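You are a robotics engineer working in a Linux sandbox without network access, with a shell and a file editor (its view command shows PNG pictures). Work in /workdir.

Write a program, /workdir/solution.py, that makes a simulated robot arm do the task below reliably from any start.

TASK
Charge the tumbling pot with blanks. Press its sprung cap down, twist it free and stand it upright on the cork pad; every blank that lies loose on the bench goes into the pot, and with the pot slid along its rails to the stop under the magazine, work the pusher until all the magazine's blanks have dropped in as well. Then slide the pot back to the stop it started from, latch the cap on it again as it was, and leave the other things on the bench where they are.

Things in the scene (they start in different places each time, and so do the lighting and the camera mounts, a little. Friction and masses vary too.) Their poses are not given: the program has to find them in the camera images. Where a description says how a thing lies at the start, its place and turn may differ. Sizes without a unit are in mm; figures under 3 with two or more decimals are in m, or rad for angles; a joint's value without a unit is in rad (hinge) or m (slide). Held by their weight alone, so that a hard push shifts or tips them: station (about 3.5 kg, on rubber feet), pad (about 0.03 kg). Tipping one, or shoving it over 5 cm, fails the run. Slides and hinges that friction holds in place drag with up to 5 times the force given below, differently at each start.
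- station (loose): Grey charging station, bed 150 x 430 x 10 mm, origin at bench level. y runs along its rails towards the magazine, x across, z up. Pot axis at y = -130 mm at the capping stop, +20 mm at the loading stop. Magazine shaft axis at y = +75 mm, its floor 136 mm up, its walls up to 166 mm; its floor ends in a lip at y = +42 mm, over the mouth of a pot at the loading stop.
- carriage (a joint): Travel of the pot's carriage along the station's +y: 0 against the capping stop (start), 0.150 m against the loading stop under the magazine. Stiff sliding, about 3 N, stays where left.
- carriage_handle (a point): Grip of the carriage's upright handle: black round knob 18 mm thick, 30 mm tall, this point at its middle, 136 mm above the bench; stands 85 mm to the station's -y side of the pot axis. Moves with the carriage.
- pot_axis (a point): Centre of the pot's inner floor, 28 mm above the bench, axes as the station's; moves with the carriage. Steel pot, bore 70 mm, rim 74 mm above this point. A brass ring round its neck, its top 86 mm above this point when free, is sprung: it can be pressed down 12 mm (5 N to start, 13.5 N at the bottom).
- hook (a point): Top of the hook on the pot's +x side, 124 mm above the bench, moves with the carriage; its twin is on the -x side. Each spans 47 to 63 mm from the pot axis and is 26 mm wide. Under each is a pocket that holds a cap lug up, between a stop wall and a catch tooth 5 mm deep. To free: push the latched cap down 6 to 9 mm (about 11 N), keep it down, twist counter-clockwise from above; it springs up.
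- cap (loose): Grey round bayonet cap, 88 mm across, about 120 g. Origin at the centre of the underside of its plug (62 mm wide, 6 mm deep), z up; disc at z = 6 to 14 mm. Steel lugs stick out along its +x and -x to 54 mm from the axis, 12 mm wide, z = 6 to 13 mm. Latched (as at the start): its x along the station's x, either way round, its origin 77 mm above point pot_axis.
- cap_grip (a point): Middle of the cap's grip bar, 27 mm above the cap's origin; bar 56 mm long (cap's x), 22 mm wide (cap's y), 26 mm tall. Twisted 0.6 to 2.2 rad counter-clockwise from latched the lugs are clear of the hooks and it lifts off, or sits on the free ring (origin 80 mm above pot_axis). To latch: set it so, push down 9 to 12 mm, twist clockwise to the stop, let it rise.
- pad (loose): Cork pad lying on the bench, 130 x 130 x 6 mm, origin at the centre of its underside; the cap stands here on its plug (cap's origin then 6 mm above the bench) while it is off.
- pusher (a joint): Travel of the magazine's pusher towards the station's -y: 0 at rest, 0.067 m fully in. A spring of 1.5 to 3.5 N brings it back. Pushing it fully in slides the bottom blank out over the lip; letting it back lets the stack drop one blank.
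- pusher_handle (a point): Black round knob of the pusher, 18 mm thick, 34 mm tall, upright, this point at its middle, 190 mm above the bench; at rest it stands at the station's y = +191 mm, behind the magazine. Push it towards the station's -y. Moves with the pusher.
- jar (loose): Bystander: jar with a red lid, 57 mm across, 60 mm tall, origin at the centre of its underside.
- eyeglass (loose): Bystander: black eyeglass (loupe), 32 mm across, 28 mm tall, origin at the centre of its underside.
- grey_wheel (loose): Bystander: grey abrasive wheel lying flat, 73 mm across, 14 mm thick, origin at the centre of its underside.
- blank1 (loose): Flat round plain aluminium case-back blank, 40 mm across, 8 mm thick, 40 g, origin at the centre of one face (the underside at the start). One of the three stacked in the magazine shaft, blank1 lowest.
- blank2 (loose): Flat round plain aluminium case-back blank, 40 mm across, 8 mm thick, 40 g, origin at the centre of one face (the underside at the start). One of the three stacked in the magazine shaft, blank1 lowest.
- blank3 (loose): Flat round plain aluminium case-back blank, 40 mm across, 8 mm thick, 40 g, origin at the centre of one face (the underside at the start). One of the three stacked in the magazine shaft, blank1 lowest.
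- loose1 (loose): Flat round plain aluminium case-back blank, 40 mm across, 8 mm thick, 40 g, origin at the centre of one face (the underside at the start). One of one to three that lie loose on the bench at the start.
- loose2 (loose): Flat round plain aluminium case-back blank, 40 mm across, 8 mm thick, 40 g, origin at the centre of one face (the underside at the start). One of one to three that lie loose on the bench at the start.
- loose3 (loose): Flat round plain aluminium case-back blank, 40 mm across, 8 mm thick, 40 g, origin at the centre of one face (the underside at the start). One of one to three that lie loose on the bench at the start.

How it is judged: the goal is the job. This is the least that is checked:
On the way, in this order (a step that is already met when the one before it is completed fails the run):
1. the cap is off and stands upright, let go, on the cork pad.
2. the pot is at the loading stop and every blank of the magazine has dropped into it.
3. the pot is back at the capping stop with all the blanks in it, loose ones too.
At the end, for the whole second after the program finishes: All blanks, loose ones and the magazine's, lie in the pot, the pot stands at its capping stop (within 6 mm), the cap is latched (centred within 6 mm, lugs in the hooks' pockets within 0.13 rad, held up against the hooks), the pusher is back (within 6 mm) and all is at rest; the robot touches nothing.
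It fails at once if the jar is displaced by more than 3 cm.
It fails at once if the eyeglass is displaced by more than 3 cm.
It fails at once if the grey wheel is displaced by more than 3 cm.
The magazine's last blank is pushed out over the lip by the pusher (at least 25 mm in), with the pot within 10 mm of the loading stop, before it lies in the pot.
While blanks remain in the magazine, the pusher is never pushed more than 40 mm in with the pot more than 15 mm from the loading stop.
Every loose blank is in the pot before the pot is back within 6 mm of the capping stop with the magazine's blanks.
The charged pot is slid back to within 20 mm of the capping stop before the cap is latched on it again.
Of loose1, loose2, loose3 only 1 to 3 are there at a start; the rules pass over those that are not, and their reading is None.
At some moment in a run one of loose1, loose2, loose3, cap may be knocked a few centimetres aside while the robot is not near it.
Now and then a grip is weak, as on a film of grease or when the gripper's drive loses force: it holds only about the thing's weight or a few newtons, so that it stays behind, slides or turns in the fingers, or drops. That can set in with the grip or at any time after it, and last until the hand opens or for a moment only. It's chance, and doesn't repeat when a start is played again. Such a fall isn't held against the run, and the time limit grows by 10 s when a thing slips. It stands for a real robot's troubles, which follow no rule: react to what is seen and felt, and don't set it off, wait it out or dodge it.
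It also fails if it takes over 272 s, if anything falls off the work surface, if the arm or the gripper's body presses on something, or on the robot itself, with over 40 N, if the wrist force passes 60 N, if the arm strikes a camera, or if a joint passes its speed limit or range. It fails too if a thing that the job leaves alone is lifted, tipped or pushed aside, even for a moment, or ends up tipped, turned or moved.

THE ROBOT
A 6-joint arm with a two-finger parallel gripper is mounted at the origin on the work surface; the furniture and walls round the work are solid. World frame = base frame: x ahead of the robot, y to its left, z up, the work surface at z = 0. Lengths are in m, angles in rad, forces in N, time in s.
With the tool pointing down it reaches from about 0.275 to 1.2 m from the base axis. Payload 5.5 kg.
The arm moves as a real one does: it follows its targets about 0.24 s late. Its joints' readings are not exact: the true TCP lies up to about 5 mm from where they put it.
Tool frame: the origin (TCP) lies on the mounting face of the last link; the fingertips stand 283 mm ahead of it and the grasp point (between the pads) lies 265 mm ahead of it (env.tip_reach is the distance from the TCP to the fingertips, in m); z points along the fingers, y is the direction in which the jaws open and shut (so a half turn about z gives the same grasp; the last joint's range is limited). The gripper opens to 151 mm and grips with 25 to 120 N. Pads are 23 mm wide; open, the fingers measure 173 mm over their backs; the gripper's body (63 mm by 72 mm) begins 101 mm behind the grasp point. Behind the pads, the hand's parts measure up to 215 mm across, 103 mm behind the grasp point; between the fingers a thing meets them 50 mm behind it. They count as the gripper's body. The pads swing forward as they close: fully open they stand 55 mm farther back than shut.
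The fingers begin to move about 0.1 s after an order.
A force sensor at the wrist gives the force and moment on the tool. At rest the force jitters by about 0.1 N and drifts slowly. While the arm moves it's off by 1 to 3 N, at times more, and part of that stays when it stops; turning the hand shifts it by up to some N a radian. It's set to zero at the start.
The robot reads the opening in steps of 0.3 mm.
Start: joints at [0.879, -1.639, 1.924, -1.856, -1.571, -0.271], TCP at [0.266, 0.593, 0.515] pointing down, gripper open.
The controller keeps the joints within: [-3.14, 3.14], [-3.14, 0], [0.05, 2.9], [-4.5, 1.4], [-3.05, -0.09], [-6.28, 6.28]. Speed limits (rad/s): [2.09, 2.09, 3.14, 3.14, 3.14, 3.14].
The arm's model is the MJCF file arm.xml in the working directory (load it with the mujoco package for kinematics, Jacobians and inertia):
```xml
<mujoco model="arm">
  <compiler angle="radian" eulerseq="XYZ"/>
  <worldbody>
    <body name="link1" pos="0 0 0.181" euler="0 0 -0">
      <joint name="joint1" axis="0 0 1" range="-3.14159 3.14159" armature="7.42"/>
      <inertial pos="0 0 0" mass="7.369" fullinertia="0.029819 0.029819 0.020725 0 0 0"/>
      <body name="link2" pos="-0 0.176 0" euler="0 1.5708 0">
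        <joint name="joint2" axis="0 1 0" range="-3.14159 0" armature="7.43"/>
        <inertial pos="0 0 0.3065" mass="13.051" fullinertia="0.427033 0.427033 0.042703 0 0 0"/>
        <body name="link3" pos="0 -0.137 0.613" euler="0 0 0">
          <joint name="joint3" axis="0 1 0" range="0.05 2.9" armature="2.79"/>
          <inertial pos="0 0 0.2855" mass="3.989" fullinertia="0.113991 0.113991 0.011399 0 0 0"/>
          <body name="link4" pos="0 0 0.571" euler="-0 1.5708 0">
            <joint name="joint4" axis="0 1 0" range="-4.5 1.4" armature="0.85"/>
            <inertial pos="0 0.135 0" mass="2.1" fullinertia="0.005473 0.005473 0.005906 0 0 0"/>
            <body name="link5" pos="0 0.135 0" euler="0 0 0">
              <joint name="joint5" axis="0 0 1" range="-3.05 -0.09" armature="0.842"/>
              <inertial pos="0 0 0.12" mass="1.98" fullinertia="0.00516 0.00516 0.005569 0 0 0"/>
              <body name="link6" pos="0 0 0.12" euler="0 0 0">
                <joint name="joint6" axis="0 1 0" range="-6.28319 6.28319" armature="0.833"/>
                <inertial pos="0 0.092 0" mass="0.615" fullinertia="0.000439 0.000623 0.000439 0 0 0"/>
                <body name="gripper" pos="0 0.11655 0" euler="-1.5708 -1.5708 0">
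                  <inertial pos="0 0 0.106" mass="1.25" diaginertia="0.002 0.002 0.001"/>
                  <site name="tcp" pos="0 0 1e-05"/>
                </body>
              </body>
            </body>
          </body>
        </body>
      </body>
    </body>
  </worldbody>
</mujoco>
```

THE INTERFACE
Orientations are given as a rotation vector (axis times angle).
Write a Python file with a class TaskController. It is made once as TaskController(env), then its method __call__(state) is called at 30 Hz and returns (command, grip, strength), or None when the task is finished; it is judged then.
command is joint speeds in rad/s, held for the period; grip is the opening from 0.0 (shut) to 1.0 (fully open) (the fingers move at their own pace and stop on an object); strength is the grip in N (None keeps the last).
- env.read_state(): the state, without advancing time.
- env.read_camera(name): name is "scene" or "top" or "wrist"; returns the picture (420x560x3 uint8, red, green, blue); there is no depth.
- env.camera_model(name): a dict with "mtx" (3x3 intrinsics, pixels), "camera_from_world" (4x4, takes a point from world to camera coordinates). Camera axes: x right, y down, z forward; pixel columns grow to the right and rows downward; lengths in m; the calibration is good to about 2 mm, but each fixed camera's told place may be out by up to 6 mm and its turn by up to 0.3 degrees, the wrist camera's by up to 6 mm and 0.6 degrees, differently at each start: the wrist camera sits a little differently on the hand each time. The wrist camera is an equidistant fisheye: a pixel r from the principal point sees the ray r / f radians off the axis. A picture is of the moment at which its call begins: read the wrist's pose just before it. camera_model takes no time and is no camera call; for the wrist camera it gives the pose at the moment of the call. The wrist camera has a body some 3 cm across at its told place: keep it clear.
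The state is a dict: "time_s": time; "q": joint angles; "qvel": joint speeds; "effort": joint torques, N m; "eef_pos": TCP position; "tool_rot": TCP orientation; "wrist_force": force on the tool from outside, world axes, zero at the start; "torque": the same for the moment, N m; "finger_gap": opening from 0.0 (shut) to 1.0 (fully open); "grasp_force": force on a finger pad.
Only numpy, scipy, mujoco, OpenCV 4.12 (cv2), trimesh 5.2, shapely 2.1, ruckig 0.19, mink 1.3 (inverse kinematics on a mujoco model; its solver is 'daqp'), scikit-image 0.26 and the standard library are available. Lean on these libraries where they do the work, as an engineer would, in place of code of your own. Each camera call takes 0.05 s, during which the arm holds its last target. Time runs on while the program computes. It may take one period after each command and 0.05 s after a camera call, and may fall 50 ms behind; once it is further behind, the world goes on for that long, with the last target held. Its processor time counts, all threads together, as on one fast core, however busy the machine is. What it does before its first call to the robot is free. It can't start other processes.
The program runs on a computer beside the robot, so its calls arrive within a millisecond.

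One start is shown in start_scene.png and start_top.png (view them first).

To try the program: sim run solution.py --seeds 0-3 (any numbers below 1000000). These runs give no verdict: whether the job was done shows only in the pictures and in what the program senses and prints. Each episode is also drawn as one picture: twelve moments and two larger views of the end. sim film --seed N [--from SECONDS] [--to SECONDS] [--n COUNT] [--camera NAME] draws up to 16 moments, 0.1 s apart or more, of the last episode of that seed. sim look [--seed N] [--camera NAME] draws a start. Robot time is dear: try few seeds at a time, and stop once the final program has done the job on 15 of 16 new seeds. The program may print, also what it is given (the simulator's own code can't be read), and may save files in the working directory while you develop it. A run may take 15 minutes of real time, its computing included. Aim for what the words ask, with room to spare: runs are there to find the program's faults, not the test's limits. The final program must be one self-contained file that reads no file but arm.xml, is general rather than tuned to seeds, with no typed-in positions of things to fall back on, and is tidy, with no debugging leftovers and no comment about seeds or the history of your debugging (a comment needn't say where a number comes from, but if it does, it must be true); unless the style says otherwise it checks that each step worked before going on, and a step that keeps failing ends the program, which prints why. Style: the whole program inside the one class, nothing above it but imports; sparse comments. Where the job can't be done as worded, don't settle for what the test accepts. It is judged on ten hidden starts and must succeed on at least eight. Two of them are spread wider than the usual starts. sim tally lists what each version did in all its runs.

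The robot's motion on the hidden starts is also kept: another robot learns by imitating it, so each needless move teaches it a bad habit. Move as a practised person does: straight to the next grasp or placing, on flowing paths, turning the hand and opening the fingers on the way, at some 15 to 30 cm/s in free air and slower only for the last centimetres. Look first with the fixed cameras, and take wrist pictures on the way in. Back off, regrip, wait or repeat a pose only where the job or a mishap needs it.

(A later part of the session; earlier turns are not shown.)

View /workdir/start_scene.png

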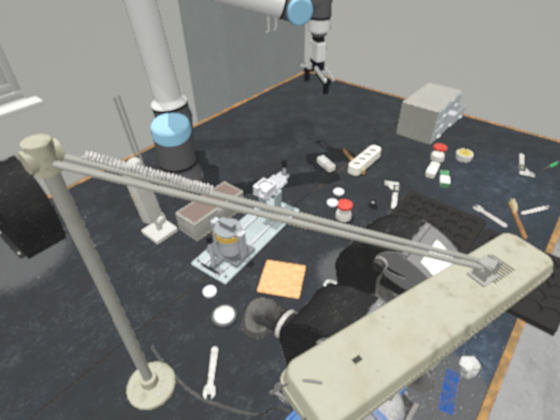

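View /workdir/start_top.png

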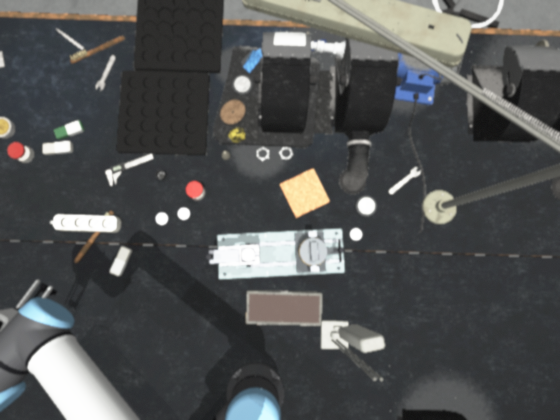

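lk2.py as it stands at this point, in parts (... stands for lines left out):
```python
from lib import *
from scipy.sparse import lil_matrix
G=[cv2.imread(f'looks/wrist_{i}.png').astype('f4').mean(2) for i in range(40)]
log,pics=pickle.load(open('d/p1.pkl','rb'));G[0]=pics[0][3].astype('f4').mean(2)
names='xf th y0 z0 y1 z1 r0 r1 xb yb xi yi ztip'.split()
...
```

```bash
cd /workdir; cat > solution.py <<'E'
from collections import deque
from types import SimpleNamespace

import cv2
import mujoco
import numpy as np
from scipy.spatial.transform import Rotation


class TaskController:
    """Uncaps the pot, charges it with the loose and the magazine's blanks, and caps it again.

    A hand pose is (x, y, z, yaw, tilt): the point where the fingertips meet when shut, the
    heading of the tool's x axis, and the hand's lean about the jaw axis towards that heading.
    """

    class Failure(Exception):
        pass

    DT = 1 / 30
    SERVO_LAG = 0.125
    JOINT_SPEED = 0.8 * np.array([2.09, 2.09, 3.14, 3.14, 3.14, 3.14])
    METRIC = np.array([1, 1, 1, 0.14, 0.3])
    CRUISE, ACCEL = 0.27, 0.7
    STROKE, LINK, GRIP_FORCE = 0.151, 0.080, 50.0
    TRIES = 5

    BED_Y, POT_Y, HANDLE_Y, SHAFT_Y, PUSHER_Y = -0.030, -0.130, -0.215, 0.075, 0.191
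    TRAVEL, PUSH, KNOB = 0.150, 0.067, 0.018
    LATCHED_Z, FREE_Z, PRESSED_Z, RING_Z, PAD_Z = 0.105, 0.108, 0.0975, 0.114, 0.006
    CAP_R, CAP_TOP, BAR, TWIST = 0.044, 0.014, 0.022, 0.8
    BLANK_R, BLANK_H, STACK = 0.020, 0.008, 3

    def __init__(self, env):
        cv2.setNumThreads(1)
        self.env = env
        self.model = mujoco.MjModel.from_xml_path("arm.xml")
        self.data = mujoco.MjData(self.model)
        self.blend = np.hanning(12)[1:-1] / np.hanning(12).sum()
        self.state = env.read_state()
        self.q = np.array(self.state["q"])
        self.bias, self.bias_in_use = np.zeros(6), np.zeros(6)
        self.opening = self.STROKE
        self.queue = deque()
        self.hold(self.here())
        self.mount, self.fixed_shift = None, np.eye(4)
        self.station = self.pad = self.cap = self.clutter = None
        self.carriage = 0.0
        self.blanks = []
        self.job = self.run()

    def __call__(self, state):
        self.state = state
        try:
            next(self.job)
        except StopIteration:
            return None
        except self.Failure as why:
            print(f"Stopped at {state['time_s']:.1f} s: {why}")
            return None
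        return self.servo(), self.opening / self.STROKE, self.GRIP_FORCE

    # ---- the job

    def run(self):
        yield from self.find_things()
        yield from self.uncap()
        yield from self.collect_blanks()
        yield from self.slide_carriage(self.TRAVEL)
        yield from self.empty_magazine()
        yield from self.slide_carriage(0.0)
        yield from self.recap()
        yield from self.move([self.goal + [0, 0, 0.07, 0, 0]], 0.2)
        yield from self.settle()
        print("Pot charged and capped.")

    def find_things(self):
        """Looks from above, then sharpens the estimates with wrist pictures on the way to the cap."""
        self.calibrate_mount(self.shoot("wrist"))
        top = self.shoot("top")
        self.station = rough = self.find_station(top)
        self.opening = 0.044
        over_cap = self.station_pose(self.POT_Y, 0.19)
        self.plan([over_cap + [0, 0, 0.06, 0, 0], over_cap], end_speed=0.1, bend=0.12)
        yield
        self.map_clutter(top)
        views = []
        for left in (0.48, 0.30, 0.12):
            yield from self.follow(until=left)
            views.append(self.shoot("wrist"))
            self.calibrate_arm(views)
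        shift = self.frame(self.station) @ np.linalg.inv(self.frame(rough))
        self.fixed_shift, top.pose = shift, shift @ top.pose
        self.clutter.to_map = self.clutter.to_map @ np.linalg.inv(shift)
        self.cap = self.station_pose(self.POT_Y, self.LATCHED_Z)
        self.plan([self.cap + [0, 0, 0.07, 0, 0], self.cap_grasp()], end_speed=0.03)
        self.pad = self.find_pad(top)
        for view in (top, *views):
            yield
            self.note_blanks(view)
        if not self.blanks:
            raise self.Failure("no loose blank is to be seen")

    def uncap(self):
        for attempt in range(self.TRIES):
            if attempt:
                yield from self.reach_cap()
            if not (yield from self.grip(self.BAR)):
                continue
            if self.cap_hooked() and not (yield from self.unlatch()):
                continue
            if (yield from self.park_cap()):
                return
        raise self.Failure("the cap could not be brought to the pad")

    def unlatch(self):
        if not (yield from self.press_cap()):
            return False
        free = self.goal.copy()
        free[3] += self.TWIST - self.cap_twist()
        if (yield from self.move([free], 0.16, 0.1, alarm=self.cap_trouble)):
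            return False
        yield from self.wait(4)
        self.cap[2:4] = self.PRESSED_Z, free[3]
        return True

    def park_cap(self):
        rest = np.array([*self.pad, self.PAD_Z + self.goal[2] - self.cap[2], self.goal[3], 0])
        self.cap = None
        self.plan(self.route(rest, self.BAR, load=(0.054, 0.016), rise=0.045, dip=0.02), end_speed=0.02)
        slipped = yield from self.follow(until=0.012, alarm=lambda: not self.holds(self.BAR))
        if not slipped:
            yield from self.touch([0, 0, 1], 4.0)
        self.cap = self.here() - [0, 0, self.CAP_TOP, 0, 0]
        if slipped or not self.holds(self.BAR):
            return False
        yield from self.release(0.044)
        return True

    def collect_blanks(self):
        failures = 0
        while self.blanks:
            self.blanks.sort(key=lambda blank: np.linalg.norm(blank[:2] - self.goal[:2]))
            if not (yield from self.load_blank(self.blanks.pop(0))):
                failures += 1
                if failures >= self.TRIES:
                    raise self.Failure("a loose blank could not be brought to the pot")

    def load_blank(self, blank):
        self.opening = 0.056
        grasp = self.blank_grasp(blank)
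        self.plan(self.route(grasp, 0.056, dip=0.05, ground=0.07), end_speed=0.03)
        for left in (0.12, 0.04):
            yield from self.follow(until=left)
            seen = self.find_blanks(self.shoot("wrist"), blank, 0.08)
            seen = [b for b in seen if all(np.linalg.norm(b - other) > 0.015 for other in self.blanks)]
            if seen:
                blank = min(seen, key=lambda b: np.linalg.norm(b - blank))
                self.retarget(blank[:2] - grasp[:2])
                grasp[:2] = blank[:2]
        if not (yield from self.grip(2 * self.BLANK_R)):
            self.blanks.append(blank)
            return False
        drop = self.station_pose(self.POT_Y, self.RING_Z + 0.005)
        drop[3:] = grasp[3:]
        if grasp[4] == 0:
            drop[3] = self.station[2]
        self.plan(self.route(drop, 0.04, load=(0.02, 0.003), rise=0.04, dip=0.012), end_speed=0.08)
        if (yield from self.follow(alarm=lambda: not self.holds(2 * self.BLANK_R))):
            raise self.Failure("blank dropped")
        yield from self.settle(0.002)
        yield from self.release(0.050)
        return True

    def slide_carriage(self, target):
        for _ in range(self.TRIES):
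            if not (yield from self.take_knob(self.HANDLE_Y + self.carriage, 0.126)):
                continue
            end = self.station_pose(self.HANDLE_Y + target, 0.126)
            arrived = yield from self.shove(end, 0.16)
            self.carriage = self.to_station(self.here())[1] - self.HANDLE_Y
            yield from self.release(0.044)
            if arrived:
                self.carriage = target
                return
        raise self.Failure("the carriage would not slide to its stop")

    def empty_magazine(self):
        yield from self.take_knob(self.PUSHER_Y, 0.182)
        rest = self.goal.copy()
        for _ in range(self.STACK):
            yield from self.shove(self.station_pose(self.PUSHER_Y - self.PUSH, 0.182), 0.16)
            self.shoot("wrist")
            yield from self.move([rest], 0.16, 0.04)
            yield from self.settle(0.001)
            self.shoot("wrist")
        yield from self.release(0.044)

    def recap(self):
        for _ in range(self.TRIES):
            yield from self.reach_cap()
            if not (yield from self.grip(self.BAR)):
                continue
            if not self.cap_on_pot() and not (yield from self.seat_cap()):
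                continue
            if (yield from self.latch()):
                return
        raise self.Failure("the cap could not be latched")

    def seat_cap(self):
        lead = self.goal[2] - self.cap[2]
        seat = self.station_pose(self.POT_Y, self.FREE_Z + lead, self.TWIST)
        self.cap = None
        self.plan(self.route(seat, self.BAR, load=(0.054, 0.016), rise=0.02, dip=0.035), end_speed=0.04)
        slipped = yield from self.follow(until=0.035, alarm=lambda: not self.holds(self.BAR))
        if not slipped:
            self.shoot("wrist")
            slipped = yield from self.follow(until=0.008, alarm=lambda: not self.holds(self.BAR))
        self.tare()
        yield from self.follow()
        self.cap = self.goal - [0, 0, lead, 0, 0]
        return not slipped

    def latch(self):
        lead = self.goal[2] - self.cap[2]
        if not (yield from self.press_cap()):
            return False
        home = self.goal.copy()
        home[3] -= self.cap_twist()
        if (yield from self.move([home], 0.16, 0.03, alarm=self.cap_trouble)):
            return False
        yield from self.settle()
        home[2] = self.LATCHED_Z + lead
        yield from self.move([home], 0.03)
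        yield from self.settle()
        yield from self.release(0.044)
        return True

    # ---- steps shared by the job's parts

    def reach_cap(self):
        self.opening = 0.048
        self.plan(self.route(self.cap_grasp(), 0.048, dip=0.06), end_speed=0.03)
        for left in (0.14, 0.05):
            yield from self.follow(until=left)
            cap = self.find_cap(self.shoot("wrist"), self.cap, 0.08)
            if cap is not None:
                self.retarget(cap - self.cap)
                self.cap = cap

    def cap_grasp(self):
        return self.cap + [0, 0, self.CAP_TOP + 0.001, 0, 0]

    def cap_on_pot(self):
        return np.linalg.norm(self.cap[:2] - self.station_pose(self.POT_Y, 0)[:2]) < 0.008

    def cap_twist(self):
        return (self.cap[3] - self.station[2] + 0.5) % np.pi - 0.5

    def cap_hooked(self):
        return self.cap_on_pot() and self.cap_twist() < 0.65

    def cap_trouble(self):
        return not self.holds(self.BAR) or abs(self.state["torque"][2]) > 1.5 or np.linalg.norm(self.force()) > 30

    def press_cap(self):
        self.plan([self.goal + [0, 0, self.PRESSED_Z - self.cap[2], 0, 0]], 0.025, 0.015)
        yield from self.touch([0, 0, 1], 18.0)
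        return self.holds(self.BAR)

    def take_knob(self, y, z):
        self.opening = 0.044
        self.plan(self.route(self.station_pose(y, z), 0.044, rise=0.03, dip=0.03), end_speed=0.05)
        return (yield from self.grip(self.KNOB))

    def shove(self, end, speed):
        """Drags the knob in the hand to a stop at the pose given."""
        self.plan([end], speed, 0.02)
        if (yield from self.follow(alarm=lambda: not self.holds(self.KNOB) or np.linalg.norm(self.force()) > 25)):
            return False
        yield from self.settle()
        return self.holds(self.KNOB)

    def grip(self, width):
        """Finishes the approach under way and closes the fingers; tells whether they hold the width."""
        yield from self.follow(until=0.03)
        self.tare()
        if (yield from self.touch([0, 0, 1], 8.0, 0.002)):
            yield from self.move([self.goal + [0, 0, 0.003, 0, 0]], 0.03)
        self.opening = 0.0
        yield from self.wait(3)
        self.tare()
        for _ in range(30):
            before = self.gap()
            yield
            if abs(self.gap() - before) < 0.0005 and (self.state["grasp_force"] > 10 or before < 0.002):
                break
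        return self.holds(width)

    def release(self, opening):
        self.opening = opening
        for _ in range(30):
            yield
            if self.gap() > opening - 0.006:
                break

    def blank_grasp(self, blank):
        """The hand pose at a blank that keeps clear of its neighbours with the least turning."""
        turns, tilts = np.meshgrid(np.linspace(-1.7, 1.7, 19), [0, 0.22, -0.22])
        poses = np.zeros((turns.size, 5))
        poses[:, 3], poses[:, 4] = self.station[2] + turns.ravel(), tilts.ravel()
        poses[:, :3] = blank - [0, 0, self.BLANK_H + 0.001]
        poses[:, 2] += 0.011 * np.abs(poses[:, 4])
        points = self.hand_points(poses, 0.056)
        spread, top = self.surroundings(points)
        room = np.where(top > blank[2] - self.BLANK_H + 0.001, np.maximum(spread, points[..., 2:] - top), 1)
        room = np.minimum(room.min(axis=(1, 2)), 0.015)
        return poses[np.argmax(room - 0.002 * np.abs(turns.ravel()) - 0.02 * np.abs(poses[:, 4]))]

    # ---- sensing

    def gap(self):
        return self.state["finger_gap"] * self.STROKE

    def holds(self, width):
        return abs(self.gap() - width) < 0.003

    def tare(self):
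        self.zero = np.array(self.state["wrist_force"])

    def force(self):
        return self.state["wrist_force"] - self.zero

    # ---- frames and kinematics

    @staticmethod
    def frame(place):
        x, y, yaw = place
        c, s = np.cos(yaw), np.sin(yaw)
        return np.array([[c, -s, 0, x], [s, c, 0, y], [0, 0, 1, 0], [0, 0, 0, 1]])

    @staticmethod
    def apply(frame, points):
        return points @ frame[:3, :3].T + frame[:3, 3]

    def station_pose(self, y, z, turn=0.0):
        return np.array([*self.apply(self.frame(self.station), np.array([0, y, z])), self.station[2] + turn, 0])

    def to_station(self, points):
        return self.apply(np.linalg.inv(self.frame(self.station)), points[..., :3])

    @staticmethod
    def attitude(poses):
        angles = np.stack([poses[..., 3], poses[..., 4], np.full_like(poses[..., 3], np.pi)], -1)
        return Rotation.from_euler("ZYX", angles).as_matrix()

    def tool(self, q):
        self.data.qpos[:] = q
        mujoco.mj_kinematics(self.model, self.data)
        frame = np.eye(4)
        frame[:3, :3], frame[:3, 3] = self.data.site_xmat[0].reshape(3, 3), self.data.site_xpos[0]
        return frame

    def here(self):
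        tool = self.tool(self.state["q"] + self.bias_in_use)
        tips = tool[:3, 3] + self.env.tip_reach * tool[:3, 2]
        return np.array([*tips, np.arctan2(-tool[0, 1], tool[1, 1]) + np.pi, -np.arcsin(tool[2, 0])]) - [
            0, 0, 0, 2 * np.pi * (-tool[0, 1] >= 0 and tool[1, 0] < 0), 0]

    def joints_for(self, pose):
        turn = self.attitude(pose)
        place = pose[:3] - self.env.tip_reach * turn[:, 2]
        q, jacobian = self.q + self.bias_in_use, np.zeros((6, 6))
        for _ in range(3):
            tool = self.tool(q)
            mujoco.mj_comPos(self.model, self.data)
            mujoco.mj_jacSite(self.model, self.data, jacobian[:3], jacobian[3:], 0)
            error = np.r_[place - tool[:3, 3], Rotation.from_matrix(turn @ tool[:3, :3].T).as_rotvec()]
            q = q + np.linalg.solve(jacobian, error)
        return q - self.bias_in_use

    # ---- motion

    def servo(self):
        """Smooths the queued path and leads it by the arm's lag."""
        if self.queue:
            self.goal = self.queue.popleft()
        before = self.blend @ self.recent
        self.recent = np.vstack([self.recent[1:], self.goal])
        now = self.blend @ self.recent
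        self.bias_in_use += 0.15 * (self.bias - self.bias_in_use)
        speeds = (self.joints_for(now + (now - before) * self.SERVO_LAG / self.DT) - self.q) / self.DT
        speeds /= max(1.0, np.max(np.abs(speeds) / self.JOINT_SPEED))
        self.q = self.q + speeds * self.DT
        return speeds

    def hold(self, pose):
        self.queue.clear()
        self.goal = pose
        self.recent = np.tile(pose, (len(self.blend), 1))

    def lengths(self, path):
        return np.r_[0, np.cumsum(np.linalg.norm(np.diff(path, axis=0) * self.METRIC, axis=1))]

    def plan(self, corners, speed=CRUISE, end_speed=None, bend=0.04):
        """Queues a path through the corners, rounded off, slowing down towards its end."""
        corners = np.vstack([self.goal, corners])
        legs = np.diff(self.lengths(corners)) + 1e-9
        path, u = [corners[:1]], np.linspace(0, 1, 7)[:, None]
        for a, b, c, before, after in zip(corners, corners[1:], corners[2:], legs, legs[1:]):
            start, end = b + (a - b) * min(0.5, bend / before), b + (c - b) * min(0.5, bend / after)
            path.append((1 - u) ** 2 * start + 2 * u * (1 - u) * b + u ** 2 * end)
        path = np.vstack(path + [corners[-1:]])
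        along = self.lengths(path)
        end_speed = end_speed or speed
        pace, done, stops = self.lengths(self.recent[-2:])[-1] / self.DT, 0.0, []
        while done < along[-1]:
            braking = np.sqrt(end_speed ** 2 + self.ACCEL * max(along[-1] - done - 0.15 * end_speed, 0))
            pace = min(speed, pace + 2 * self.ACCEL * self.DT, braking)
            done += pace * self.DT
            stops.append(done)
        self.queue = deque(np.stack([np.interp(stops, along, column) for column in path.T], -1))

    def retarget(self, change):
        """Bends the rest of the queued path to a slightly different end."""
        change = np.r_[change, np.zeros(5 - len(change))]
        path = np.vstack([self.goal, *self.queue])
        along = self.lengths(path)
        share = np.minimum(along / (0.6 * along[-1] + 1e-9), 1)
        self.queue = deque(path[1:] + share[1:, None] * change)

    def follow(self, until=0.0, alarm=None):
        """Runs until so much of the path is left; True if the alarm cut it short."""
        while self.queue and self.lengths(np.vstack([self.goal, *self.queue]))[-1] > until:
            if alarm and alarm():
                self.queue.clear()
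                return True
            yield
        return False

    def move(self, corners, speed, end_speed=None, alarm=None):
        self.plan(corners, speed, end_speed)
        return (yield from self.follow(alarm=alarm))

    def arrived(self, within):
        return not self.queue and np.linalg.norm((self.here() - self.goal) * self.METRIC) < within

    def settle(self, within=0.0005):
        for _ in range(15):
            if self.arrived(within):
                return
            yield

    def touch(self, direction, limit, within=0.0005):
        """Runs to the path's end, but stops dead if a force from the direction passes the limit."""
        for _ in range(len(self.queue) + 15):
            if self.force() @ direction > limit:
                self.hold(self.here())
                return True
            if self.arrived(within):
                break
            yield
        return False

    @staticmethod
    def wait(periods):
        for _ in range(periods):
            yield

    # ---- keeping clear

    def hand_points(self, poses, gap, load=None):
        """Points on the underside of the fingers, links, body, wrist, camera and load."""
        half = gap / 2
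        tips = self.LINK - np.sqrt(self.LINK ** 2 - half ** 2)
        layers = [(0.012, half + 0.010, tips), (0.012, half + 0.020, tips + 0.035),
                  (0.021, half + 0.033, tips + 0.058), (0.034, 0.037, 0.118), (0.042, 0.042, 0.16)]
        points = [(x * u, y * v, -height) for x, y, height in layers for u in (-1, 1) for v in (-1, -0.4, 0.4, 1)]
        points += [(0, side * y, -height) for _, y, height in layers for side in (-1, 1)]
        points += [self.mount[:3, 3] + (x, y, 0.02 - self.env.tip_reach) for x in (-0.02, 0.02) for y in (-0.02, 0.02)]
        if load:
            radius, depth = load
            points += [(radius * np.cos(a), radius * np.sin(a), depth) for a in np.arange(12) * np.pi / 6]
        return poses[:, None, :3] + np.array(points) @ self.attitude(poses).transpose(0, 2, 1)

    def surroundings(self, points):
        """Each point's level distance from each obstacle, and the obstacles' heights."""
        pot, handle = self.POT_Y + self.carriage, self.HANDLE_Y + self.carriage
        # x, y, half width, half length, corner radius, height, in the station's frame
        boxes = [(0, self.BED_Y, 0.075, 0.215, 0, 0.010), (0, self.BED_Y, 0.042, 0.200, 0, 0.024),
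                 (0, pot, 0.068, 0.052, 0, 0.026), (0, pot, 0, 0, 0.046, self.RING_Z),
                 (0, pot, 0.063, 0.013, 0, 0.124), (0, handle, 0, 0, 0.009, 0.151),
                 (0, 0.105, 0.036, 0.066, 0, 0.166), (0, 0.18, 0.022, 0.024, 0, 0.160),
                 (0, self.PUSHER_Y, 0, 0, 0.009, 0.207)]
        boxes += [(*self.to_station(blank)[:2], 0, 0, self.BLANK_R, blank[2]) for blank in self.blanks]
        if self.cap is not None:
            x, y, z = self.to_station(self.cap)
            boxes += [(x, y, 0, 0, 0.054, z + self.CAP_TOP), (x, y, 0, 0, 0.03, z + 0.04)]
        boxes = np.array(boxes)
        local = self.to_station(points)
        dx = np.abs(local[..., :1] - boxes[:, 0]) - boxes[:, 2]
        dy = np.abs(local[..., 1:2] - boxes[:, 1]) - boxes[:, 3]
        spread = np.sqrt(np.maximum(dx, 0) ** 2 + np.maximum(dy, 0) ** 2) + np.minimum(np.maximum(dx, dy), 0)
        cells = self.apply(self.clutter.to_map, points)
        clutter = self.sample(self.clutter.distance, cells[..., 1::-1])
        return np.dstack([spread - boxes[:, 4], clutter]), np.r_[boxes[:, 5], 0.07]

    def route(self, end, gap, load=None, rise=0.03, dip=0.03, ground=0.0):
        """Corners of the shortest arc that leaves and arrives upright and clears what lies between."""
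        start, u = self.goal, np.linspace(0, 1, 21)[:, None]
        chord = end[:2] - start[:2]
        best = None
        for bulge in (0, 0.15, -0.15, 0.28, -0.28):
            path = start + u * (end - start)
            path[:, :2] += bulge * 4 * u * (1 - u) * [-chord[1], chord[0]]
            path[:, 2] = 0
            points = self.hand_points(path, gap, load)
            spread, top = self.surroundings(points)
            floor = np.where(spread < 0.012, top + 0.016 - points[..., 2:], ground).max(axis=(1, 2))
            floor[0], floor[-1] = max(floor[0], start[2] + rise), max(floor[-1], end[2] + dip)
            path[:, 2] = self.arch(floor)
            path = np.vstack([path, end])
            length = self.lengths(np.vstack([start, path]))[-1]
            if best is None or length < best[0] - 0.01:
                best = length, path
        return best[1]

    @staticmethod
    def arch(floor):
        """The lowest concave profile over the heights given."""
        index = np.arange(len(floor))
        hull = []
        for i in index:
            while len(hull) > 1 and ((floor[hull[-1]] - floor[hull[-2]]) * (i - hull[-2])
                                     <= (floor[i] - floor[hull[-2]]) * (hull[-1] - hull[-2])):
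                hull.pop()
            hull.append(i)
        return np.interp(index, hull, floor[hull])

    # ---- pictures

    def shoot(self, name):
        q = np.array(self.env.read_state()["q"])
        camera = self.env.camera_model(name)
        colour = self.env.read_camera(name).astype(np.float32)
        pose = np.linalg.inv(camera["camera_from_world"])
        if name != "wrist":
            pose = self.fixed_shift @ pose
        elif self.mount is not None:
            pose = self.tool(q + self.bias) @ self.mount
        grey = cv2.cvtColor(colour, cv2.COLOR_RGB2GRAY)
        return SimpleNamespace(q=q, colour=colour, grey=grey, pose=pose, mtx=camera["mtx"], fisheye=name == "wrist")

    @staticmethod
    def project(view, points, pose=None):
        pose = view.pose if pose is None else pose
        local = (points - pose[:3, 3]) @ pose[:3, :3]
        if view.fisheye:
            off = np.sqrt(local[..., :1] ** 2 + local[..., 1:2] ** 2) + 1e-12
            scale = np.arctan2(off, local[..., 2:]) / off
        else:
            scale = 1 / local[..., 2:]
        return local[..., :2] * scale * np.diag(view.mtx)[:2] + view.mtx[:2, 2]

    @staticmethod
    def sample(image, pixels):
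        return cv2.remap(image, pixels.astype(np.float32), None, cv2.INTER_LINEAR, borderMode=cv2.BORDER_REPLICATE)

    def flatten(self, view, image, centre, half, cell):
        """The picture laid on the level plane through the centre, and each cell's place."""
        steps = [np.arange(-round(h / cell), round(h / cell) + 1) * cell for h in half]
        grid = np.empty((len(steps[0]), len(steps[1]), 3))
        grid[..., 0], grid[..., 1], grid[..., 2] = centre[0] + steps[0][:, None], centre[1] + steps[1], centre[2]
        return self.sample(image, self.project(view, grid)), grid

    @staticmethod
    def circle(radius, z, count):
        """An outline is its points and, stacked under them, points a little farther along it."""
        angles = np.arange(count) * 2 * np.pi / count + [[0], [0.01]]
        return np.stack([radius * np.cos(angles), radius * np.sin(angles), np.full_like(angles, z)], -1)

    @staticmethod
    def line(a, b, count):
        return np.add(a, ((np.arange(count) + [[0.5], [0.51]]) / count)[..., None] * np.subtract(b, a))

    def find_edges(self, image, outline, reach, contrast):
        """The best edge across each outline point: in grey, bright to its left; in colour, any."""
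        pixels, along = outline[0], outline[1] - outline[0]
        along /= np.linalg.norm(along, axis=1, keepdims=True) + 1e-12
        normal = along[:, ::-1] * [-1, 1]
        steps = np.arange(-reach - 2, reach + 2.1, 0.5)
        cuts = pixels[:, None] + steps[:, None] * normal[:, None]
        profile = np.atleast_3d(sum(self.sample(image, cuts + side * along[:, None]) for side in (-1, 0, 1)) / 3)
        fall, slope = profile[:, :-4] - profile[:, 4:], -np.diff(profile, axis=1)
        if image.ndim == 3:
            fall, slope = np.abs(fall), np.abs(slope)
        strength = (fall / (profile[:, :-4] + profile[:, 4:] + 20)).mean(axis=2)[:, 2:-2]
        rows, peak = np.arange(len(pixels))[:, None], strength.argmax(axis=1)[:, None]
        near = peak + np.arange(8)
        weight = np.maximum(slope.mean(axis=2)[rows, near], 1e-6) ** 1.5
        offset = (weight * (steps[near] + 0.25)).sum(axis=1) / weight.sum(axis=1)
        inside = np.all((pixels > 3) & (pixels < np.array(image.shape[1::-1]) - 4), axis=1)
        return pixels + offset[:, None] * normal, normal, inside & (strength.max(axis=1) > contrast)

    def fit(self, images, outlines, guess, spread, reaches, contrast=0.1):
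        """Robustly fits outlines(x), one per image, to the edges; returns x and each point's miss."""
        guess, spread = np.array(guess, float), np.array(spread, float)
        x = np.zeros(len(guess))
        for reach in reaches:
            drawn = outlines(guess + x * spread)
            found = [self.find_edges(image, outline, reach, contrast) for image, outline in zip(images, drawn)]
            edge, normal, valid = (np.concatenate(part) for part in zip(*found))

            def misses(curves):
                return ((np.concatenate([curve[0] for curve in curves]) - edge) * normal).sum(axis=1)

            miss = misses(drawn)
            jacobian = np.stack([misses(outlines(guess + (x + step) * spread)) - miss
                                 for step in 0.01 * np.eye(len(x))], -1) / 0.01
            for scale in np.geomspace(reach, max(reach / 8, 0.3), 6):
                weighted = jacobian.T * valid / (scale ** 2 + miss ** 2)
                step = -np.linalg.solve(weighted @ jacobian + np.eye(len(x)), weighted @ miss + x)
                x, miss = x + step, miss + jacobian @ step
        return guess + x * spread, np.where(valid, np.abs(miss), np.inf)

    # ---- calibration

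    def hand_outline(self, eye):
        """Edges of the open hand's pale links and dark fingers as seen from the eye, in the tool frame."""
        pivot, end = np.array([0.0243, 0.1366]), np.array([0.1004, 0.1619])
        slant = np.arctan2(*(end - pivot)[::-1])
        spots = [(u, slant + side * np.pi / 2) for u in np.linspace(0.05, 0.95, 12) for side in (1, -1)]
        spots += [(u, slant + (1 - u) * np.pi + a) for u in (0, 1) for a in np.linspace(-1.4, 1.4, 9)]
        links, fingers = [], []
        for side, face, first in ((1, 0.02115, 0), (-1, 0.02115, 0), (-1, -0.0170, 0.6)):
            for u, angle in spots:
                normal = np.array([0, side * np.cos(angle), np.sin(angle)])
                point = np.r_[face, (pivot + u * (end - pivot)) * [side, 1]] + (0.00852 - 0.00098 * u) * normal
                point[0] -= 0.00417 * (normal @ (eye - point) > 0)
                if u >= first:
                    links.append([point, point + 1e-4 * np.cross([1, 0, 0], normal)])
        for side in (1, -1):
            back = [(0.0121, side * 0.0854, z) for z in (0.224, 0.196)]
            tip = [(x, side * 0.0758, 0.2282) for x in (-0.01, 0.01)]
            fingers += [self.line(*back[::side], 8), self.line(*tip[::side], 6)]
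        return np.array(links).transpose(1, 0, 2), np.concatenate(fingers, axis=1)

    def calibrate_mount(self, view):
        """Finds how the camera really sits on the hand from the fingers in its picture."""
        told = np.linalg.inv(self.tool(view.q)) @ view.pose

        def mount(x):
            pose = told.copy()
            pose[:3, :3], pose[:3, 3] = Rotation.from_rotvec(x[3:]).as_matrix() @ told[:3, :3], told[:3, 3] + x[:3]
            return pose

        links, fingers = self.hand_outline(told[:3, 3])
        shifts = np.stack(np.meshgrid(*[np.linspace(-0.006, 0.006, 7)] * 3), -1).reshape(-1, 1, 1, 3)
        drawn = self.project(view, links - shifts, told)
        across = (drawn[:, 1] - drawn[:, 0])[..., ::-1] * [-1, 1]
        across *= 3.5 / np.linalg.norm(across, axis=-1, keepdims=True)
        pale, dark = (self.sample(view.grey, drawn[:, 0] + side * across) for side in (-1, 1))
        start = shifts[np.clip((pale - dark) / (pale + dark + 20), 0, 0.3).sum(axis=1).argmax(), 0, 0]
        hand = np.concatenate([links, fingers], axis=1)
        x, miss = self.fit([view.grey], lambda x: [self.project(view, hand, mount(x))], np.r_[start, 0, 0, 0],
                           [0.003] * 3 + [0.005] * 3, (6, 4, 2, 2), 0.08)
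        if np.mean(miss < 0.6) < 0.5:
            raise self.Failure("the wrist camera does not show the fingers as expected")
        self.mount = mount(x)

    def bed_outline(self, eye):
        """The bed's top edges in the station's frame, without those whose side face the eye sees."""
        corners = np.array([(0.075 * u, self.BED_Y + 0.215 * v, 0.010) for u, v in ((1, -1), (1, 1), (-1, 1), (-1, -1))])
        sides = []
        for a, b, count in zip(corners, np.roll(corners, -1, axis=0), (40, 18, 40, 18)):
            if np.cross(b - a, [0, 0, 1]) @ (eye - a) < 0.12 * eye[2] * np.linalg.norm(b - a):
                sides.append(self.line(a, b, count))
        return np.concatenate(sides, axis=1)

    def calibrate_arm(self, views):
        """Fits the station's place and the joint readings' offsets to wrist pictures of the capped station."""
        rim = self.circle(self.CAP_R, self.LATCHED_Z + self.CAP_TOP, 40) + [0, self.POT_Y, 0]
        shapes = [np.concatenate([self.bed_outline(self.to_station(view.pose[:3, 3])), rim], axis=1) for view in views]

        def pose(view, x):
            return self.tool(view.q + np.r_[0, x[3:]]) @ self.mount

        def outlines(x):
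            return [self.project(view, self.apply(self.frame(x[:3]), shape), pose(view, x))
                    for view, shape in zip(views, shapes)]

        x, miss = self.fit([view.colour[..., 2].copy() for view in views], outlines, np.r_[self.station, self.bias[1:]],
                           [0.01, 0.01, 0.015, 0.002, 0.002, 0.003, 0.003, 0.006],
                           (14, 7, 3) if len(views) == 1 else (7, 3, 2))
        if np.mean(miss < 1) < 0.3:
            raise self.Failure("the wrist camera does not show the station where it was seen from above")
        self.station, self.bias = x[:3], np.r_[0, x[3:]]
        for view in views:
            view.pose = pose(view, x)

    # ---- finding things

    def find_station(self, view):
        cell = 0.006
        image, grid = self.flatten(view, np.minimum(np.log(view.grey + 10), 5.2), (0.55, 0, 0.01), (0.5, 0.5), cell)
        middle, best = (len(image) - 1) / 2, (-np.inf,)
        for yaw in np.radians(np.arange(-90, 90, 4)):
            turn = cv2.getRotationMatrix2D((middle, middle), -np.degrees(yaw), 1)
            turned = cv2.warpAffine(image, turn, image.shape, borderMode=cv2.BORDER_REPLICATE)
            inner, outer = cv2.blur(turned, (71, 25)), cv2.blur(turned, (79, 33))
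            _, score, _, spot = cv2.minMaxLoc(inner - outer)
            if score > best[0]:
                column, row = cv2.invertAffineTransform(turn) @ [*spot, 1]
                best = score, grid[0, 0, :2] + cell * np.array([row, column]), yaw
        _, centre, yaw = best

        def shade(place, xs, ys, z):
            spots = np.array([[(x, y, z) for x in xs] for y in ys])
            return np.log(self.sample(view.grey, self.project(view, self.apply(self.frame(place), spots))) + 10).mean()

        def likeness(place):
            """The carriage is darker than the bed, and the pale pusher hangs over the bed's end."""
            beside = (-0.055, -0.05, 0.05, 0.055)
            return (shade(place, (-0.015, 0.015), (0.18, 0.19), 0.14)
                    - shade(place, beside, self.POT_Y + np.array([-0.04, -0.03, 0.03, 0.04]), 0.025))

        ways = [np.r_[centre + self.BED_Y * np.array([np.sin(a), -np.cos(a)]), a]
                for a in (yaw, yaw - np.copysign(np.pi, yaw))]
        place = max(ways, key=likeness)
        bed = self.bed_outline(np.array([0, 0, 1.0]))
        place, miss = self.fit([view.grey], lambda x: [self.project(view, self.apply(self.frame(x), bed))],
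                               place, (0.01, 0.01, 0.05), (5, 3, 2), 0.06)
        if np.mean(miss < 1) < 0.5:
            raise self.Failure("the station is not to be seen")
        return place

    def find_pad(self, view):
        cell = 0.003
        image, grid = self.flatten(view, view.colour, (*self.station[:2], self.PAD_Z), (0.4, 0.5), cell)
        cork = cv2.inRange(cv2.cvtColor(image.astype(np.uint8), cv2.COLOR_RGB2HSV), (8, 60, 90), (32, 255, 255))
        cork = cv2.morphologyEx(cork, cv2.MORPH_OPEN, np.ones((5, 5), np.uint8))
        blobs, _ = cv2.findContours(cork, cv2.RETR_EXTERNAL, cv2.CHAIN_APPROX_SIMPLE)
        for blob in sorted(blobs, key=cv2.contourArea, reverse=True):
            (column, row), size, _ = cv2.minAreaRect(blob)
            if np.all(np.abs(np.array(size) * cell - 0.13) < 0.025):
                return grid[0, 0, :2] + cell * np.array([row, column])
        raise self.Failure("the cork pad is not to be seen")

    def map_clutter(self, view):
        """Maps the distance to whatever stands out from the bench, other than the station."""
        cell = 0.003
        image, grid = self.flatten(view, view.grey, (*self.station[:2], 0.015), (0.36, 0.6), cell)
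        level = np.log(image + 10)
        rough = cv2.morphologyEx(cv2.GaussianBlur(level, (0, 0), 0.7), cv2.MORPH_GRADIENT, np.ones((3, 3), np.uint8))
        busy = (rough > 0.22) | (level > np.median(level) + 0.6)
        local = self.to_station(grid)
        busy &= (np.abs(local[..., 0]) > 0.088) | (local[..., 1] < -0.26) | (local[..., 1] > 0.2)
        busy &= (np.abs(local[..., 0]) > 0.045) | (local[..., 1] < 0) | (local[..., 1] > 0.25)
        to_map = np.diag([1 / cell, 1 / cell, 1, 1])
        to_map[:2, 3] = -grid[0, 0, :2] / cell
        self.clutter = SimpleNamespace(busy=busy.astype(np.uint8), to_map=to_map, cell=cell)
        self.clear_map()

    def clear_map(self, place=None, radius=0.0):
        clutter = self.clutter
        if place is not None:
            row, column, _ = self.apply(clutter.to_map, place)
            cv2.circle(clutter.busy, (round(column), round(row)), round(radius / clutter.cell), 0, -1)
        clutter.distance = clutter.cell * cv2.distanceTransform(1 - clutter.busy, cv2.DIST_L2, 5)

    def ring_votes(self, view, image, centre, half, radius, full):
        """How much of a circle's edge shows round each cell near the centre."""
        cell, band = 0.002, 0.004
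        rim = round((radius + band) / cell)
        image, grid = self.flatten(view, image, centre, np.add(half, rim * cell), cell)
        level = np.log(image + 10)
        rows, columns = np.subtract(level.shape[:2], 2 * rim)
        votes = np.zeros((rows, columns), np.float32)
        inner, outer = (rim + np.round(self.circle(r / cell, 0, 24)[0, :, :2]).astype(int)
                        for r in (radius - band, radius + band))
        for (a, b), (c, d) in zip(inner, outer):
            fall = level[a:a + rows, b:b + columns] - level[c:c + rows, d:d + columns]
            votes += np.clip(fall if fall.ndim == 2 else np.abs(fall).max(axis=2), 0, full)
        return votes / (24 * full), grid[rim:-rim, rim:-rim]

    def find_blanks(self, view, centre, half):
        """Centres of the top faces of the blanks that lie round about the centre, at its height."""
        votes, grid = self.ring_votes(view, view.grey, centre, np.broadcast_to(half, 2), self.BLANK_R, 0.5)
        votes = cv2.GaussianBlur(votes, (0, 0), 1)
        peaks = (votes > 0.65) & (votes == cv2.dilate(votes, np.ones((15, 15), np.uint8)))
        ring, blanks = self.circle(self.BLANK_R, 0, 32), []
        for spot in grid[peaks][np.argsort(-votes[peaks])][:12]:
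            shape = ring + [0, 0, spot[2]]
            shape[..., 2] -= 0.004 * (ring[0] @ (view.pose[:3, 3] - spot) > 0)
            place, miss = self.fit([view.grey], lambda x: [self.project(view, shape + [*x, 0])],
                                   spot[:2], (0.004, 0.004), (4, 3), 0.12)
            place = np.r_[place, spot[2]]
            face = self.sample(view.grey, self.project(view, place + ring[:1] * [[[0.1]], [[0.4]], [[0.7]]]))
            pixel = np.linalg.norm(place - view.pose[:3, 3]) / view.mtx[0, 0]
            round_enough = np.mean(miss * pixel < 0.002) > 0.75
            solid = face.min() > 0.35 * face.max()
            if round_enough and solid and all(np.linalg.norm(place - b) > 0.02 for b in blanks):
                blanks.append(place)
        return blanks

    def note_blanks(self, view):
        """Adds the blanks a picture shows on the bench round the station to those known."""
        for blank in self.find_blanks(view, self.station_pose(self.BED_Y, self.BLANK_H)[:3], (0.28, 0.55)):
            x, y, _ = self.to_station(blank)
            if abs(x) < 0.085 and abs(y - self.BED_Y) < 0.225:
                continue
            self.blanks = [b for b in self.blanks if np.linalg.norm(b - blank) > 0.025] + [blank]
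            self.clear_map(blank, 0.032)

    def find_cap(self, view, near, half):
        """The cap's pose if it stands round about the pose given, else None."""
        centre = near[:3] + [0, 0, self.CAP_TOP]
        votes, grid = self.ring_votes(view, view.colour, centre, (half, half), self.CAP_R, 0.4)
        centre = grid.reshape(-1, 3)[cv2.GaussianBlur(votes, (0, 0), 1).argmax()]
        rim = self.circle(self.CAP_R, 0, 60)
        rim[..., 2] -= 0.004 * (rim[0] @ (view.pose[:3, 3] - centre) > self.CAP_R ** 2)
        centre, miss = self.fit([view.colour], lambda x: [self.project(view, rim + x)],
                                centre, (0.004, 0.004, 0.004), (6, 3, 2), 0.06)
        if np.mean(miss < 1.2) < 0.45:
            return None
        yaws = near[3] + np.linspace(-np.pi / 2, np.pi / 2, 157)
        blue = np.log(view.colour[..., 2] + 10)

        def shade(ys):
            spots = np.array([(s * x, y, -0.001) for s in (-1, 1) for x in (0.048, 0.051) for y in ys])
            turned = np.stack([self.apply(self.frame((0, 0, yaw)), spots) for yaw in yaws])
            return self.sample(blue, self.project(view, centre + turned)).mean(axis=1)

        lugs = shade((-0.0045, -0.002, 0.002, 0.0045)) - shade((-0.010, -0.0075, 0.0075, 0.010))
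        return np.r_[centre - [0, 0, self.CAP_TOP], yaws[lugs.argmax()], 0]
E
python - <<'E'
s=open('/workdir/solution.py').read()
a=s.index("        return np.array([*tips, np.arctan2(-tool[0, 1]"); b=s.index("    def joints_for")
s=s[:a]+"        return np.array([*tips, np.arctan2(tool[0, 1], -tool[1, 1]), -np.arcsin(tool[2, 0])])\n\n"+s[b:]
open('/workdir/solution.py','w').write(s)
E
cat > off.py <<'E'
from lib import *
import time,solution
from types import SimpleNamespace as NS
class Env:
    tip_reach=.2832
    def __init__(s):s.img={}
    def read_state(s):return d0['st']
    def camera_model(s,n):return d0[n][0]
    def read_camera(s,n):return s.img.get(n,d0[n][1])
def make():
    e=Env();return e,solution.TaskController(e)
def rd(f):return cv2.imread(f)[...,::-1].copy()
E
cat > t1.py <<'E'
from off import *
e,c=make()
for i in range(40):
    e.img['wrist']=rd(f'looks/wrist_{i}.png');c.mount=None;t=time.time()
    try:c.calibrate_mount(c.shoot('wrist'))
    except Exception as x:print(i,x);continue
    a=(c.mount[:3,3]-X0[:3,3])*1e3;b=R.from_matrix(c.mount[:3,:3]@X0[:3,:3].T).as_rotvec()*1e3
    print(i,a,b,np.linalg.norm(a).round(1),np.linalg.norm(b).round(1),round(time.time()-t,3))
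out=[]
for i in range(128):
    e.img['top']=rd(f'looks/top_{i}.png');v=c.shoot('top');c.blanks=[];T=[time.time()]
    try:
        c.station=c.find_station(v);T.append(time.time());c.map_clutter(v);T.append(time.time());c.pad=c.find_pad(v);T.append(time.time());c.note_blanks(v);T.append(time.time())
    except c.Failure as x:print(i,x);continue
    if i<3 or abs(c.station[2])>.2:print(i,c.station,np.diff(T)*1e3)
    im,g=c.flatten(v,v.colour,(*c.station[:2],.015),(.36,.6),.003);im=im[...,::-1].astype('u1').copy();im[c.clutter.busy>0,0]=255;im[c.clutter.busy>0,1]//=2
    px=lambda p:tuple(c.apply(c.clutter.to_map,np.r_[p[:2],0])[1::-1].round().astype(int).tolist())
    for b in c.blanks:cv2.circle(im,px(b),9,(0,255,0),2)
    cv2.circle(im,px(c.pad),4,(0,0,255),-1);cv2.circle(im,px(c.station_pose(-.13,0)),4,(0,0,255),-1);im=im[50:225,20:360][::-1,::-1].copy();cv2.putText(im,str(i),(0,12),0,.5,(0,255,255));out.append(im)
out+=[out[0]*0]*50
for k in range(3):cv2.imwrite(f'm{k}.png',np.vstack([np.hstack(out[i:i+5]) for i in range(k*45,k*45+45,5)]))
E
python t1.py
```

View /workdir/m0.png

```text
0 [ 1.4  -3.24  1.07] [-9.74  1.21  1.16] 3.7 9.9 0.03
1 [0.5  3.58 0.04] [-3.14  2.34  1.73] 3.6 4.3 0.023
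2 [ 2.99 -0.99 -1.26] [ 3.71 -0.71 -5.08] 3.4 6.3 0.021
3 [-2.4  -1.19  1.51] [-5.61  2.84 -0.79] 3.1 6.3 0.018
4 [-2.78 -0.4  -5.78] [-3.54  3.06  4.53] 6.4 6.5 0.013
5 [-5.62 -2.09 -3.61] [ 0.27  0.28 -5.46] 7.0 5.5 0.013
6 [-1.93 -2.5   3.35] [-4.31  2.74  1.27] 4.6 5.3 0.014
7 [-2.26  1.99  0.09] [0.72 6.93 5.3 ] 3.0 8.8 0.02
8 [-0.41  2.05  0.39] [ 4.69  2.34 -5.27] 2.1 7.4 0.02
9 [-0.85 -2.61  1.3 ] [ 0.59 -6.67 -0.7 ] 3.0 6.7 0.02
10 [ 2.08  2.88 -3.55] [-6.13  0.26  1.17] 5.0 6.2 0.021
11 [ 3.14 -1.   -2.61] [ 7.52  0.95 -1.1 ] 4.2 7.7 0.021
12 [-3.9  -0.83  2.73] [-5.49  1.75 -4.25] 4.8 7.2 0.021
13 [-0.9  -2.86  2.29] [ 4.03 -5.48 -1.85] 3.8 7.1 0.022
14 [ 1.16 -2.48  0.51] [-5.36 -1.42 -2.22] 2.8 6.0 0.022
15 [-3.77  4.38  2.14] [-4.76  9.66 -2.7 ] 6.2 11.1 0.021
16 [1.13 0.82 2.34] [ 2.06  2.63 -2.9 ] 2.7 4.4 0.021
17 [-5.24  0.75  2.82] [ 3.95 -0.06 -6.6 ] 6.0 7.7 0.021
18 [ 1.7  -1.73  3.52] [-0.83 -0.37 -6.36] 4.3 6.4 0.024
19 [ 0.71  2.1  -0.24] [-0.6  -6.   -8.44] 2.2 10.4 0.023
20 [-2.67 -1.02  1.06] [-4.59  6.11  0.42] 3.1 7.7 0.023
21 [-3.37  0.3   0.63] [ 5.04 -1.    0.73] 3.4 5.2 0.023
22 [ 1.21 -0.58 -2.33] [ 0.1  -3.77  4.33] 2.7 5.7 0.026
23 [-1.04 -0.83  3.82] [ 2.45  4.39 -4.22] 4.0 6.6 0.025
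24 [-5.67  3.84 -2.97] [-4.91 -2.49  1.93] 7.5 5.8 0.021
25 [1.59 2.67 0.24] [-7.53 -4.61  1.3 ] 3.1 8.9 0.024
26 [ 2.54 -0.35  0.76] [-5.13  3.42 -8.15] 2.7 10.2 0.024
27 [-1.24 -2.96 -2.7 ] [ 5.42 -3.45  1.3 ] 4.2 6.6 0.023
28 [-3.05  2.63 -2.69] [ 2.57 -7.59 -1.45] 4.8 8.1 0.024
29 [ 1.71 -0.74  2.41] [-4.31 -1.6   6.71] 3.0 8.1 0.024
30 [ 2.88 -1.45 -2.5 ] [-7.62 -7.31 -1.2 ] 4.1 10.6 0.023
31 [-4.76 -4.08 -0.5 ] [ 7.69  0.92 -6.53] 6.3 10.1 0.024
32 [-2.29 -0.91  1.72] [ -4.66   0.58 -10.21] 3.0 11.2 0.021
33 [-6.59 -1.59 -1.91] [-3.38 -2.52 -9.52] 7.0 10.4 0.023
34 [2.07 2.96 0.15] [5.09 0.02 1.18] 3.6 5.2 0.022
35 [ 2.29 -1.94 -4.67] [-6.82  0.95  3.65] 5.6 7.8 0.022
36 [-0.96 -2.95 -3.07] [-3.66 -7.97 -0.23] 4.4 8.8 0.024
37 [ 1.16  1.44 -4.  ] [ 2.68 -6.59 -2.31] 4.4 7.5 0.024
38 [ 1.09 -1.95  1.05] [-0.91  0.8  -6.22] 2.5 6.3 0.025
39 [-4.16 -3.12 -1.21] [-3.13  3.46  1.1 ] 5.3 4.8 0.021
0 [ 0.5   0.02 -0.15] [31.11 15.21  4.25 25.65]
1 [0.53 0.04 0.16] [24.5  10.51  5.95 31.75]
2 [ 0.52  0.01 -0.09] [25.    9.82  5.38 23.35]
122 the station is not to be seen
```

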